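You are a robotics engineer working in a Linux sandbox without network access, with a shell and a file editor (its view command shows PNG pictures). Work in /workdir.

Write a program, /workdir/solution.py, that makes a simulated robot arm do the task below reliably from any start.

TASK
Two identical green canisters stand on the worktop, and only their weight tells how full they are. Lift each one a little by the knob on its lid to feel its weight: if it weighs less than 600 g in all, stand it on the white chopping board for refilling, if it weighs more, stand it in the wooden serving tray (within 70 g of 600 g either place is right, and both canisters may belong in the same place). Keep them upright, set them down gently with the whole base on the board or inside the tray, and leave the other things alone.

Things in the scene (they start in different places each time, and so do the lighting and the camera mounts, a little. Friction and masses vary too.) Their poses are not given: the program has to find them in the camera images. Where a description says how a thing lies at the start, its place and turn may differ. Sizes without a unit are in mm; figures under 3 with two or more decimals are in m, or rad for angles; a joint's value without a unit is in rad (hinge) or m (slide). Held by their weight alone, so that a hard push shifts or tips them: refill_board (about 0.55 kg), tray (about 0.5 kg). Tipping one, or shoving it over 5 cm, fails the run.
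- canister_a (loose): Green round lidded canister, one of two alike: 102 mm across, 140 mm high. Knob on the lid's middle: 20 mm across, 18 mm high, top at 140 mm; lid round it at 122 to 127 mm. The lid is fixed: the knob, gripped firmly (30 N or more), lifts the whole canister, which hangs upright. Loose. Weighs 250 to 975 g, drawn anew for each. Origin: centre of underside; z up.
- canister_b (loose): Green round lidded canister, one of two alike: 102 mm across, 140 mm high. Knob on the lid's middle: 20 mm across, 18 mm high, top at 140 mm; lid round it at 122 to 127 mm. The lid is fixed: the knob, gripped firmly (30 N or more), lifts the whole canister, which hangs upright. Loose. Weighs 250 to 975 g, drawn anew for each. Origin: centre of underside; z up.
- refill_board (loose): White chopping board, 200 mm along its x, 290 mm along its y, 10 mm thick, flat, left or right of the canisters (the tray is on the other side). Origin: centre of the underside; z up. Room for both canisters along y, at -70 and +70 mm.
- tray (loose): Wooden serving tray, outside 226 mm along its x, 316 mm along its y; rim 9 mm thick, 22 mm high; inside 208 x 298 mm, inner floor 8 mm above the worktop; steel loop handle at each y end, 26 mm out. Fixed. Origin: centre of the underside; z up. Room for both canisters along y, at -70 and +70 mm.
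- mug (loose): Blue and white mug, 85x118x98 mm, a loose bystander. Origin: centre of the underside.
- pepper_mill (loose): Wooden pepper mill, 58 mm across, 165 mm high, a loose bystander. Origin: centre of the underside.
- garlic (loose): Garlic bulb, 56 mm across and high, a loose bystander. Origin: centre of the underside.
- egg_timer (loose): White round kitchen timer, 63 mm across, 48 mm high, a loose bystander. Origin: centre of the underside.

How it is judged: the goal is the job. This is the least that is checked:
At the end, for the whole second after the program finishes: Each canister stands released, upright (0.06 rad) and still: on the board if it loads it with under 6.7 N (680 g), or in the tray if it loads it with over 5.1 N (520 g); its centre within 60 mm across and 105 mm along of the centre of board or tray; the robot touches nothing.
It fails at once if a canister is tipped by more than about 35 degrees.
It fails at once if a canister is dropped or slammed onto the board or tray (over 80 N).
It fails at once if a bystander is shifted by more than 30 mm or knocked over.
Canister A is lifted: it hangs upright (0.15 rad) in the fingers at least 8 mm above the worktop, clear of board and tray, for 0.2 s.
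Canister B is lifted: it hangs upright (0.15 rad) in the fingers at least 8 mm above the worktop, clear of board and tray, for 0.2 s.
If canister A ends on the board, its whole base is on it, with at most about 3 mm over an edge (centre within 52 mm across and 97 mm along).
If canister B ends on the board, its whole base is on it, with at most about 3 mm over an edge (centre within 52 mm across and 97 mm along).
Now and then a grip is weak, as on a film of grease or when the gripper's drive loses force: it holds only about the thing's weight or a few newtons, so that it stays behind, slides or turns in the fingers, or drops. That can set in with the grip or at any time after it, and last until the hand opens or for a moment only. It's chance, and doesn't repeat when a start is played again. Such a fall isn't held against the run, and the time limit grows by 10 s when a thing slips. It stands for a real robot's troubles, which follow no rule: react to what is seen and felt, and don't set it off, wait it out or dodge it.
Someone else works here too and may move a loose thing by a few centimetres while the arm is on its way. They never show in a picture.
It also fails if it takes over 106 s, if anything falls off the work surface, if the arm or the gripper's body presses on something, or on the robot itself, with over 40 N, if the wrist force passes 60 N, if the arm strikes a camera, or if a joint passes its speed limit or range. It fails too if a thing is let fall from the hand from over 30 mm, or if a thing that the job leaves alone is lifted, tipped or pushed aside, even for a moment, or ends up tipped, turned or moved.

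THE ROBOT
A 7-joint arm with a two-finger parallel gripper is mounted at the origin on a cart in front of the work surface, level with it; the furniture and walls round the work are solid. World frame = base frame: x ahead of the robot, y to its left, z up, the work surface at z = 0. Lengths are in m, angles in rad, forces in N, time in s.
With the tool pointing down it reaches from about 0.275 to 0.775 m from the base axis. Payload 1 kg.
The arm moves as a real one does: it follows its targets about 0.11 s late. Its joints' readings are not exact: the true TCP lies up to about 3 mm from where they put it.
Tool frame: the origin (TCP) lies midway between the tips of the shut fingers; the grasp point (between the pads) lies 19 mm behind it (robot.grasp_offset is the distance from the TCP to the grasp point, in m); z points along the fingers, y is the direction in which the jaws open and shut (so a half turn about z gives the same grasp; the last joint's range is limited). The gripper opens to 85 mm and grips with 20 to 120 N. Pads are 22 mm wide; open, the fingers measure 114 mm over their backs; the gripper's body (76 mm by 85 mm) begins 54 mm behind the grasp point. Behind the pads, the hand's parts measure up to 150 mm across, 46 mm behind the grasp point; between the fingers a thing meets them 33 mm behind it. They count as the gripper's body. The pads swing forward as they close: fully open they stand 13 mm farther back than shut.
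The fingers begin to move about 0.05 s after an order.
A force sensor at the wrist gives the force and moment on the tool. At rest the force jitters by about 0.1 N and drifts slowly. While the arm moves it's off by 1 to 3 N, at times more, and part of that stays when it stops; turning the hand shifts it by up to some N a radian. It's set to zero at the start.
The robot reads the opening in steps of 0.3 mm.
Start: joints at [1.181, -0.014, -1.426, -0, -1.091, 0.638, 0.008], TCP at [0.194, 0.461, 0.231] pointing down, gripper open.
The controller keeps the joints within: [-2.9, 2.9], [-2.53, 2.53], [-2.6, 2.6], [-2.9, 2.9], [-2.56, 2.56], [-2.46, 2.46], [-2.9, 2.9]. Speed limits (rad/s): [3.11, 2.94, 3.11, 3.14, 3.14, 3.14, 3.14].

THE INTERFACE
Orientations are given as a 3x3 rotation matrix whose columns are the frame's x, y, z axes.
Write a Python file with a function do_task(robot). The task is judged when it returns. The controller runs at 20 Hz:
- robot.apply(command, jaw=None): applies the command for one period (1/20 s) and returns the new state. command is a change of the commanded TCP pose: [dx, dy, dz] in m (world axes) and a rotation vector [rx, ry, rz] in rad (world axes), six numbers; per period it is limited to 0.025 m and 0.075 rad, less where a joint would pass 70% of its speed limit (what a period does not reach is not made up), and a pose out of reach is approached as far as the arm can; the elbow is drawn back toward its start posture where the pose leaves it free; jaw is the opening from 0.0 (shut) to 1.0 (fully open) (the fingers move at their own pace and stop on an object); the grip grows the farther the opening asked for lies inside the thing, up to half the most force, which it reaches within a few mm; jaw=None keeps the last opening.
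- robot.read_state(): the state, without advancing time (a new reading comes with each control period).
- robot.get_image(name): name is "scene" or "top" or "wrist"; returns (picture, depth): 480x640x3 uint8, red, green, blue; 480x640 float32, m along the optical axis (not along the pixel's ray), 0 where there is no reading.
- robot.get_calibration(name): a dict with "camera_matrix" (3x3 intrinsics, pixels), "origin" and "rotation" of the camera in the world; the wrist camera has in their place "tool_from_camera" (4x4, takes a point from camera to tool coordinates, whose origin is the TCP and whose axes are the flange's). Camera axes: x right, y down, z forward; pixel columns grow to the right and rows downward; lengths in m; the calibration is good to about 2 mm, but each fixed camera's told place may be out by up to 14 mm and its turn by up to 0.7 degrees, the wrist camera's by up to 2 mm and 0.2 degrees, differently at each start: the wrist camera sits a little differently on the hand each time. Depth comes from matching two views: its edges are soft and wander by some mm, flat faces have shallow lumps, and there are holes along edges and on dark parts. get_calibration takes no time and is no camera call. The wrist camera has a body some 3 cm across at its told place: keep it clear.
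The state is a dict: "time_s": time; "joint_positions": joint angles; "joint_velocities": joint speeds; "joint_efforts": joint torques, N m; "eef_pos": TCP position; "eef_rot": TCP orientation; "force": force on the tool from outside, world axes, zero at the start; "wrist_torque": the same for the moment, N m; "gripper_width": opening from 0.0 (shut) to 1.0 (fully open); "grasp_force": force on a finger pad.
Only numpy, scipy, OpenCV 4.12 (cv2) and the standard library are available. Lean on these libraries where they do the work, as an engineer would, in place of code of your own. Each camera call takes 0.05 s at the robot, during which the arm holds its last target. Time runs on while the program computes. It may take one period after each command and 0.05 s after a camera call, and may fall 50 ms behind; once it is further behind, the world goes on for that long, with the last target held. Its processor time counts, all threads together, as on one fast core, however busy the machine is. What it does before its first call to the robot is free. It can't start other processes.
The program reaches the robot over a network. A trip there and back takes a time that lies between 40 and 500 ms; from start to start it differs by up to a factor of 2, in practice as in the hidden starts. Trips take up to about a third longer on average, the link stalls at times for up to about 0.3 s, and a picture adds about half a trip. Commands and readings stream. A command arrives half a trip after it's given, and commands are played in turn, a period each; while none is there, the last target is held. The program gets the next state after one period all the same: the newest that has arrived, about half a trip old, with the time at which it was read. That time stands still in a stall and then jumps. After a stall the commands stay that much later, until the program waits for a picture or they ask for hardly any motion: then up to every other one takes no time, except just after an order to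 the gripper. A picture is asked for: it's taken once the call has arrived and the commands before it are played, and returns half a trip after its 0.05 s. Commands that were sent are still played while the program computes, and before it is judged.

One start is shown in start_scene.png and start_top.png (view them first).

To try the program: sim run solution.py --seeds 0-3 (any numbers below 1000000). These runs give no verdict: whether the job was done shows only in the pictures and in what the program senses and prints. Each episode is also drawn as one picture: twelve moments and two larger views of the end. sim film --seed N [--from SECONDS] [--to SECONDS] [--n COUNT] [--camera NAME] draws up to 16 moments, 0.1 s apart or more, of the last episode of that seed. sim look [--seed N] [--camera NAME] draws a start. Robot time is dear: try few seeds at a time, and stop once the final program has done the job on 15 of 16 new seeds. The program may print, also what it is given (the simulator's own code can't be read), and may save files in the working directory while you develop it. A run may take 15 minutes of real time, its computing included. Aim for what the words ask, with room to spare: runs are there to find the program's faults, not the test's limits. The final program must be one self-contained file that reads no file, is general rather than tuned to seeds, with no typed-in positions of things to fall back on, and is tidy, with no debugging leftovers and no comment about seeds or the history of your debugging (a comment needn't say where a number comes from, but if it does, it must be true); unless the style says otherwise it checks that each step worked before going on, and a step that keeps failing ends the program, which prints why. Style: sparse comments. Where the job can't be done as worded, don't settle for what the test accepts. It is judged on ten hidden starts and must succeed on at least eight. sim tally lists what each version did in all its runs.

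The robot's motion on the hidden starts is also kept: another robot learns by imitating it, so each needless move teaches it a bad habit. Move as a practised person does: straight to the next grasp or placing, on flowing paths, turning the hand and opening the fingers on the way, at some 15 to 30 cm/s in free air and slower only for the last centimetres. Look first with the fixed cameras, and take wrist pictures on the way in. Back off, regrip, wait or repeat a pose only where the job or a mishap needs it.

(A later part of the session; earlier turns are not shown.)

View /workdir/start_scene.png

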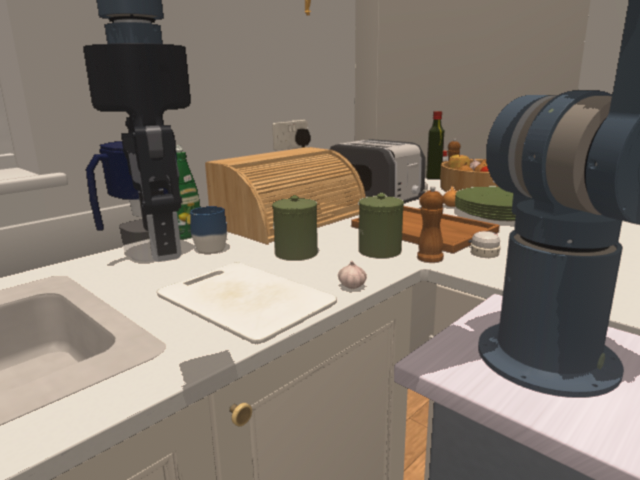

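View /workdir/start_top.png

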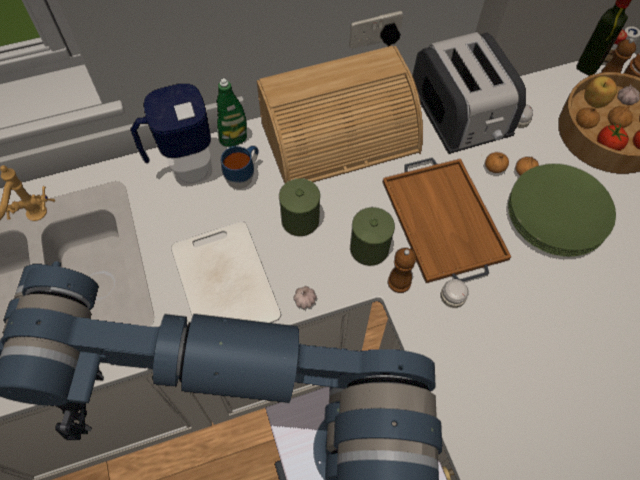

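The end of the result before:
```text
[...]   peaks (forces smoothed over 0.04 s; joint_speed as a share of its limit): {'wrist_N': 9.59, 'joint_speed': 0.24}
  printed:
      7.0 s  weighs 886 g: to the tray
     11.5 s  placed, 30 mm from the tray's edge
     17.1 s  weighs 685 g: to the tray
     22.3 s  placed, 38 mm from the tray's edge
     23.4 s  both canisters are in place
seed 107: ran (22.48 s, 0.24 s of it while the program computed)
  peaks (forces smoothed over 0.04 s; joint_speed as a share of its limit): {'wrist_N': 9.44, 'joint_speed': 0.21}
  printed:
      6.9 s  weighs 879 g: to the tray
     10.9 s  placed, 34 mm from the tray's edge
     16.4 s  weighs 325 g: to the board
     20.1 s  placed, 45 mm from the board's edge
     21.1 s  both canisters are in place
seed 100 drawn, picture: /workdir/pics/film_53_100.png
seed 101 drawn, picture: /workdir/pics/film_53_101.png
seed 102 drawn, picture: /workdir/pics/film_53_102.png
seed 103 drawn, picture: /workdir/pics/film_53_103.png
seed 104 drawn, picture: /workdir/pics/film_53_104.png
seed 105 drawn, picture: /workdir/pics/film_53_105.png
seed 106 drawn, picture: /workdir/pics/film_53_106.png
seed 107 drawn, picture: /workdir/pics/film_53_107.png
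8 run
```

```bash
cd /workdir; sim run solution.py --seeds 108-115 | grep -v drawn
cat > ends.py <<'E'
import cv2,numpy as np,glob,subprocess,sys
T=[]
for s in range(int(sys.argv[1]),int(sys.argv[2])+1):
    f=sorted(glob.glob(f'pics/film_*_{s}.png'))[-1];im=cv2.imread(f)
    a=im[0:225,0:300];b=im[450:675,900:1200]
    d=np.vstack([cv2.resize(x[70:170,20:250],(345,150),interpolation=cv2.INTER_CUBIC) for x in (a,b)])
    t=np.hstack([d,cv2.resize(im[675:,:600],(400,300),interpolation=cv2.INTER_AREA),im[740:1040,720:1090]]);cv2.putText(t,str(s),(5,20),0,.7,(0,0,255),2);T.append(t)
cv2.imwrite(sys.argv[3],np.vstack([np.hstack(T[i:i+2]) for i in range(0,len(T),2)]))
E
python3 ends.py 100 107 pics/a.png; python3 ends.py 108 115 pics/b.png
```

View /workdir/pics/a.png

View /workdir/pics/b.png

```text
seed 108: ran (24.64 s, 0.25 s of it while the program computed)
  peaks (forces smoothed over 0.04 s; joint_speed as a share of its limit): {'wrist_N': 13.09, 'joint_speed': 0.23}; upsets: ['canister_a was moved 27 mm at 2.7 s']
  printed:
      6.8 s  weighs 983 g: to the tray
     11.4 s  placed, 34 mm from the tray's edge
     17.2 s  weighs 681 g: to the tray
     22.1 s  placed, 38 mm from the tray's edge
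     23.3 s  both canisters are in place
seed 109: ran (23.87 s, 0.28 s of it while the program computed)
  peaks (forces smoothed over 0.04 s; joint_speed as a share of its limit): {'wrist_N': 10.73, 'joint_speed': 0.22}
  printed:
      7.2 s  weighs 551 g: to the board
     10.8 s  placed, 30 mm from the board's edge
     16.5 s  weighs 400 g: to the board
     21.4 s  placed, 20 mm from the board's edge
     22.5 s  both canisters are in place
seed 110: ran (24.37 s, 0.26 s of it while the program computed)
  peaks (forces smoothed over 0.04 s; joint_speed as a share of its limit): {'wrist_N': 8.48, 'joint_speed': 0.25}
  printed:
      6.9 s  weighs 778 g: to the tray
     12.8 s  placed, 34 mm from the tray's edge
     17.7 s  weighs 784 g: to the tray
     22.0 s  placed, 28 mm from the tray's edge
     23.0 s  both canisters are in place
seed 111: ran (22.61 s, 0.28 s of it while the program computed)
  peaks (forces smoothed over 0.04 s; joint_speed as a share of its limit): {'wrist_N': 15.96, 'joint_speed': 0.21}
  printed:
      6.8 s  weighs 808 g: to the tray
     11.2 s  placed, 34 mm from the tray's edge
     16.9 s  weighs 429 g: to the board
     20.2 s  placed, 45 mm from the board's edge
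     21.2 s  both canisters are in place
seed 112: ran (26.35 s, 0.25 s of it while the program computed)
  peaks (forces smoothed over 0.04 s; joint_speed as a share of its limit): {'wrist_N': 10.94, 'joint_speed': 0.23}
  printed:
      7.4 s  weighs 772 g: to the tray
     13.7 s  placed, 34 mm from the tray's edge
     19.4 s  weighs 429 g: to the board
     23.8 s  placed, 49 mm from the board's edge
     25.0 s  both canisters are in place
seed 113: ran (21.87 s, 0.25 s of it while the program computed)
  peaks (forces smoothed over 0.04 s; joint_speed as a share of its limit): {'wrist_N': 9.03, 'joint_speed': 0.22}
  printed:
      6.7 s  weighs 284 g: to the board
     10.3 s  placed, 30 mm from the board's edge
     15.5 s  weighs 845 g: to the tray
     19.5 s  placed, 53 mm from the tray's edge
     20.5 s  both canisters are in place
seed 114: ran (22.95 s, 0.26 s of it while the program computed)
  peaks (forces smoothed over 0.04 s; joint_speed as a share of its limit): {'wrist_N': 14.34, 'joint_speed': 0.22}
  printed:
      7.0 s  weighs 937 g: to the tray
     11.2 s  placed, 34 mm from the tray's edge
     16.9 s  weighs 335 g: to the board
     20.5 s  placed, 49 mm from the board's edge
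     21.6 s  both canisters are in place
seed 115: ran (23.95 s, 0.24 s of it while the program computed)
  peaks (forces smoothed over 0.04 s; joint_speed as a share of its limit): {'wrist_N': 14.46, 'joint_speed': 0.24}
  printed:
      7.1 s  weighs 885 g: to the tray
     12.3 s  placed, 34 mm from the tray's edge
     17.4 s  weighs 916 g: to the tray
     21.5 s  placed, 34 mm from the tray's edge
     22.6 s  both canisters are in place
8 run
```

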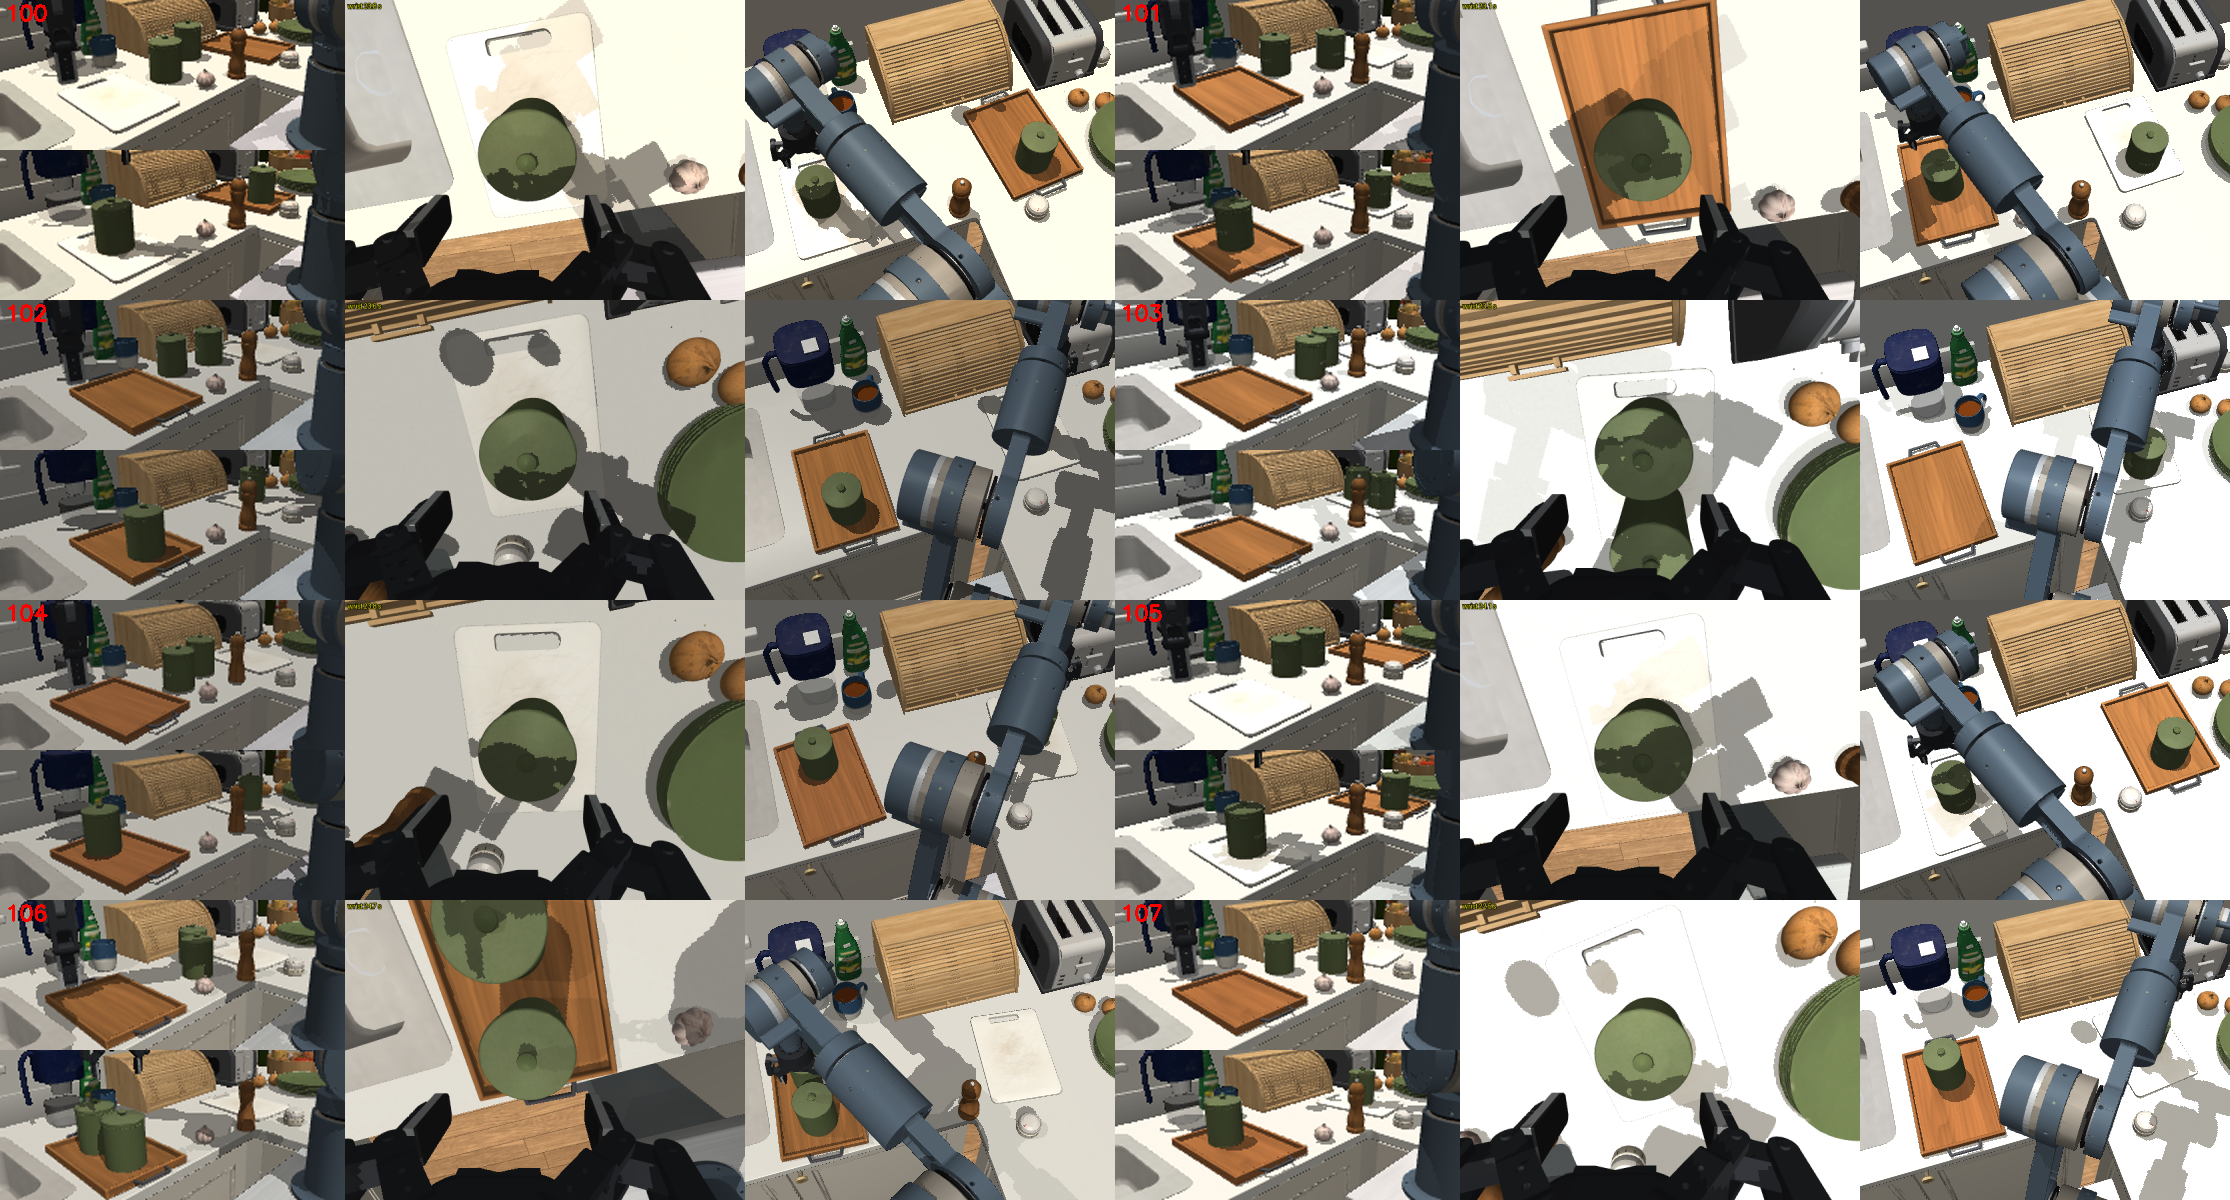

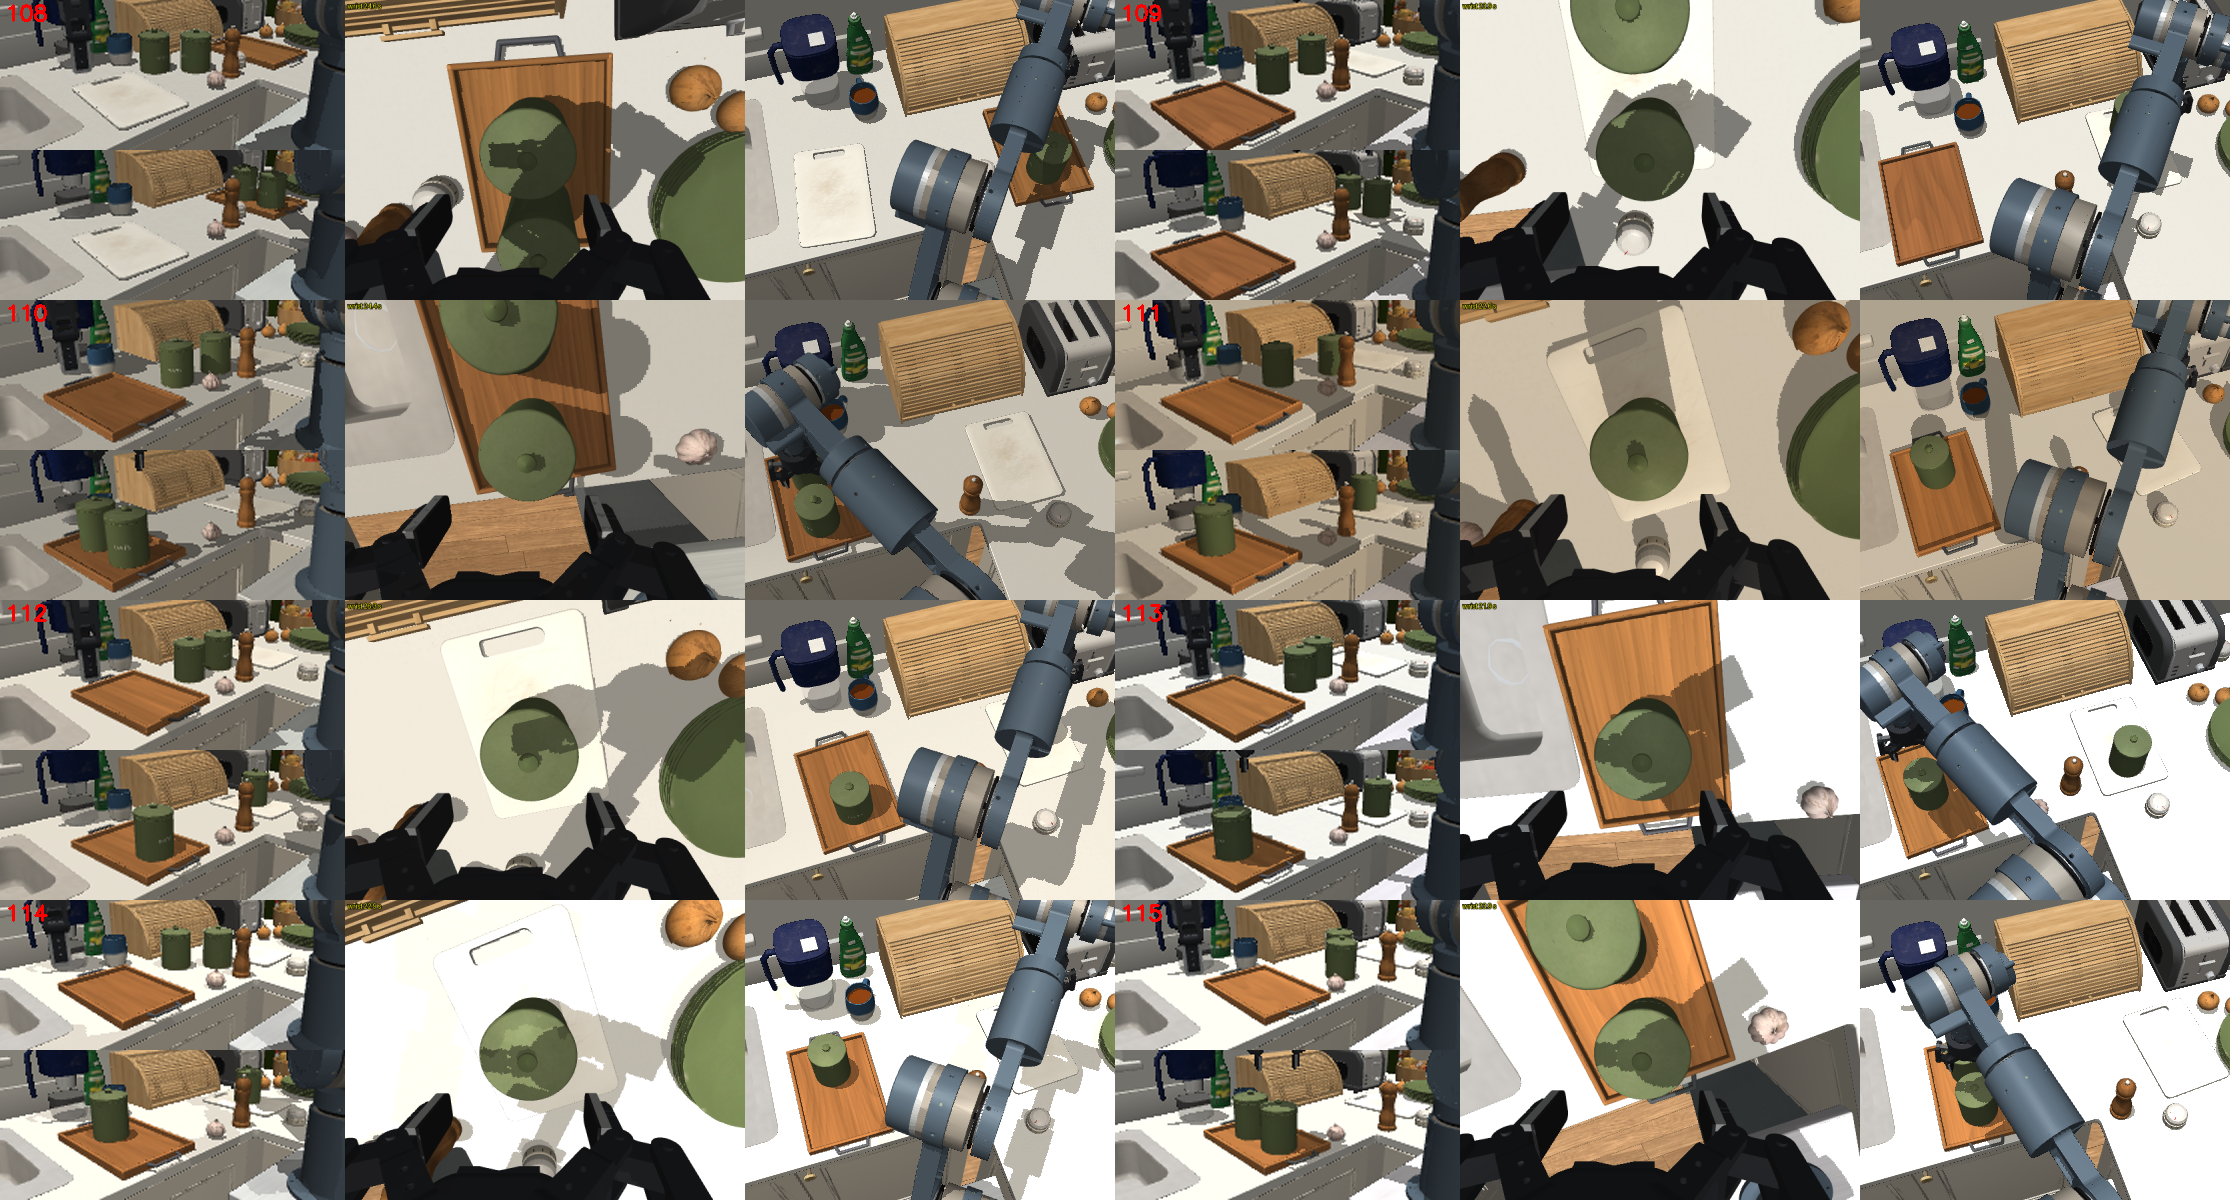

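```bash
cd /workdir; python3 - <<'E'
import cv2,numpy as np,glob
T=[]
for s in range(100,116):
    im=cv2.imread(sorted(glob.glob(f'pics/film_*_{s}.png'))[-1]);a=im[0:225,0:300];b=im[450:675,900:1200]
    d=cv2.absdiff(a,b).max(2);o=(a*.6).astype('u1');o[d>25]=(0,0,255)
    t=cv2.resize(o[75:165,40:240],None,fx=2.5,fy=2.5,interpolation=0);cv2.putText(t,str(s),(5,20),0,.7,(0,255,255),2);T.append(t)
cv2.imwrite('pics/d.png',np.vstack([np.hstack(T[i:i+4]) for i in range(0,16,4)]))
E
sim tally; grep -n -i -E "seed|debug|pickle|open\(" solution.py; wc -l solution.py
```

View /workdir/pics/d.png

```text
version 1, cap.py: 12 runs, on seeds 0-11; peak wrist force 0 N, highest fall 0 mm, largest shift of a thing to be left alone 1 mm
version 2, exp1.py: 2 runs, on seeds 0,3; peak wrist force 18 N, highest fall 0 mm, largest shift of a thing to be left alone 0 mm
version 3, dev.py: 4 runs, on seeds 0-3; peak wrist force 17 N, highest fall 0 mm, largest shift of a thing to be left alone 0 mm
version 4, dev.py: 8 runs, on seeds 4-11; peak wrist force 44 N, highest fall 0 mm, largest shift of a thing to be left alone 1 mm
version 5, dev.py: 8 runs, on seeds 8-15; peak wrist force 15 N, highest fall 0 mm, largest shift of a thing to be left alone 1 mm
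version 6, devinj.py: 3 runs, on seeds 12-14; peak wrist force 16 N, highest fall 20 mm, largest shift of a thing to be left alone 248 mm
version 7, devinj.py: 3 runs, on seeds 13-15; peak wrist force 11 N, highest fall 966 mm, largest shift of a thing to be left alone 1091 mm
version 8, devinj.py: 2 runs, on seeds 13-14; peak wrist force 62 N, highest fall 14 mm, largest shift of a thing to be left alone 0 mm
version 9, devinj.py: 2 runs, on seeds 11,13; peak wrist force 36 N, highest fall 5 mm, largest shift of a thing to be left alone 1 mm
version 10, devinj.py: 1 runs, on seeds 13; peak wrist force 15 N, highest fall 0 mm, largest shift of a thing to be left alone 0 mm
version 11, solution.py as it stands: 16 runs, on seeds 100-115; peak wrist force 17 N, highest fall 0 mm, largest shift of a thing to be left alone 1 mm
786 solution.py
```

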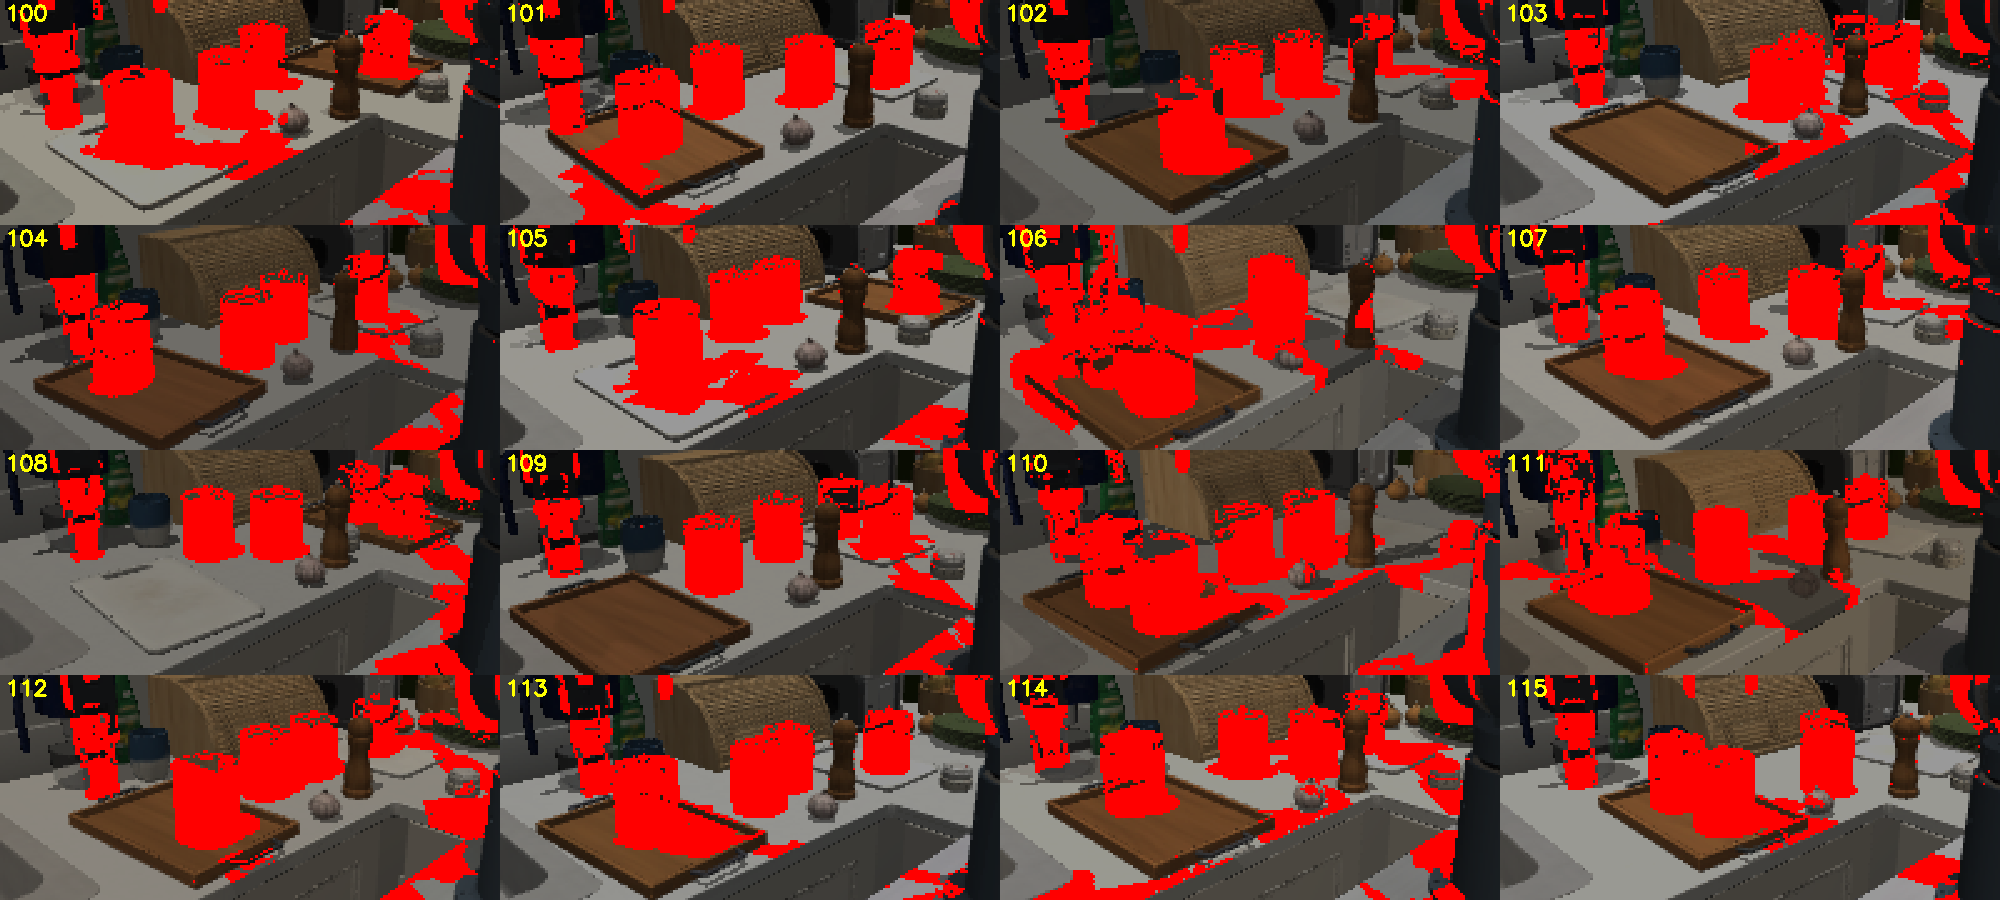

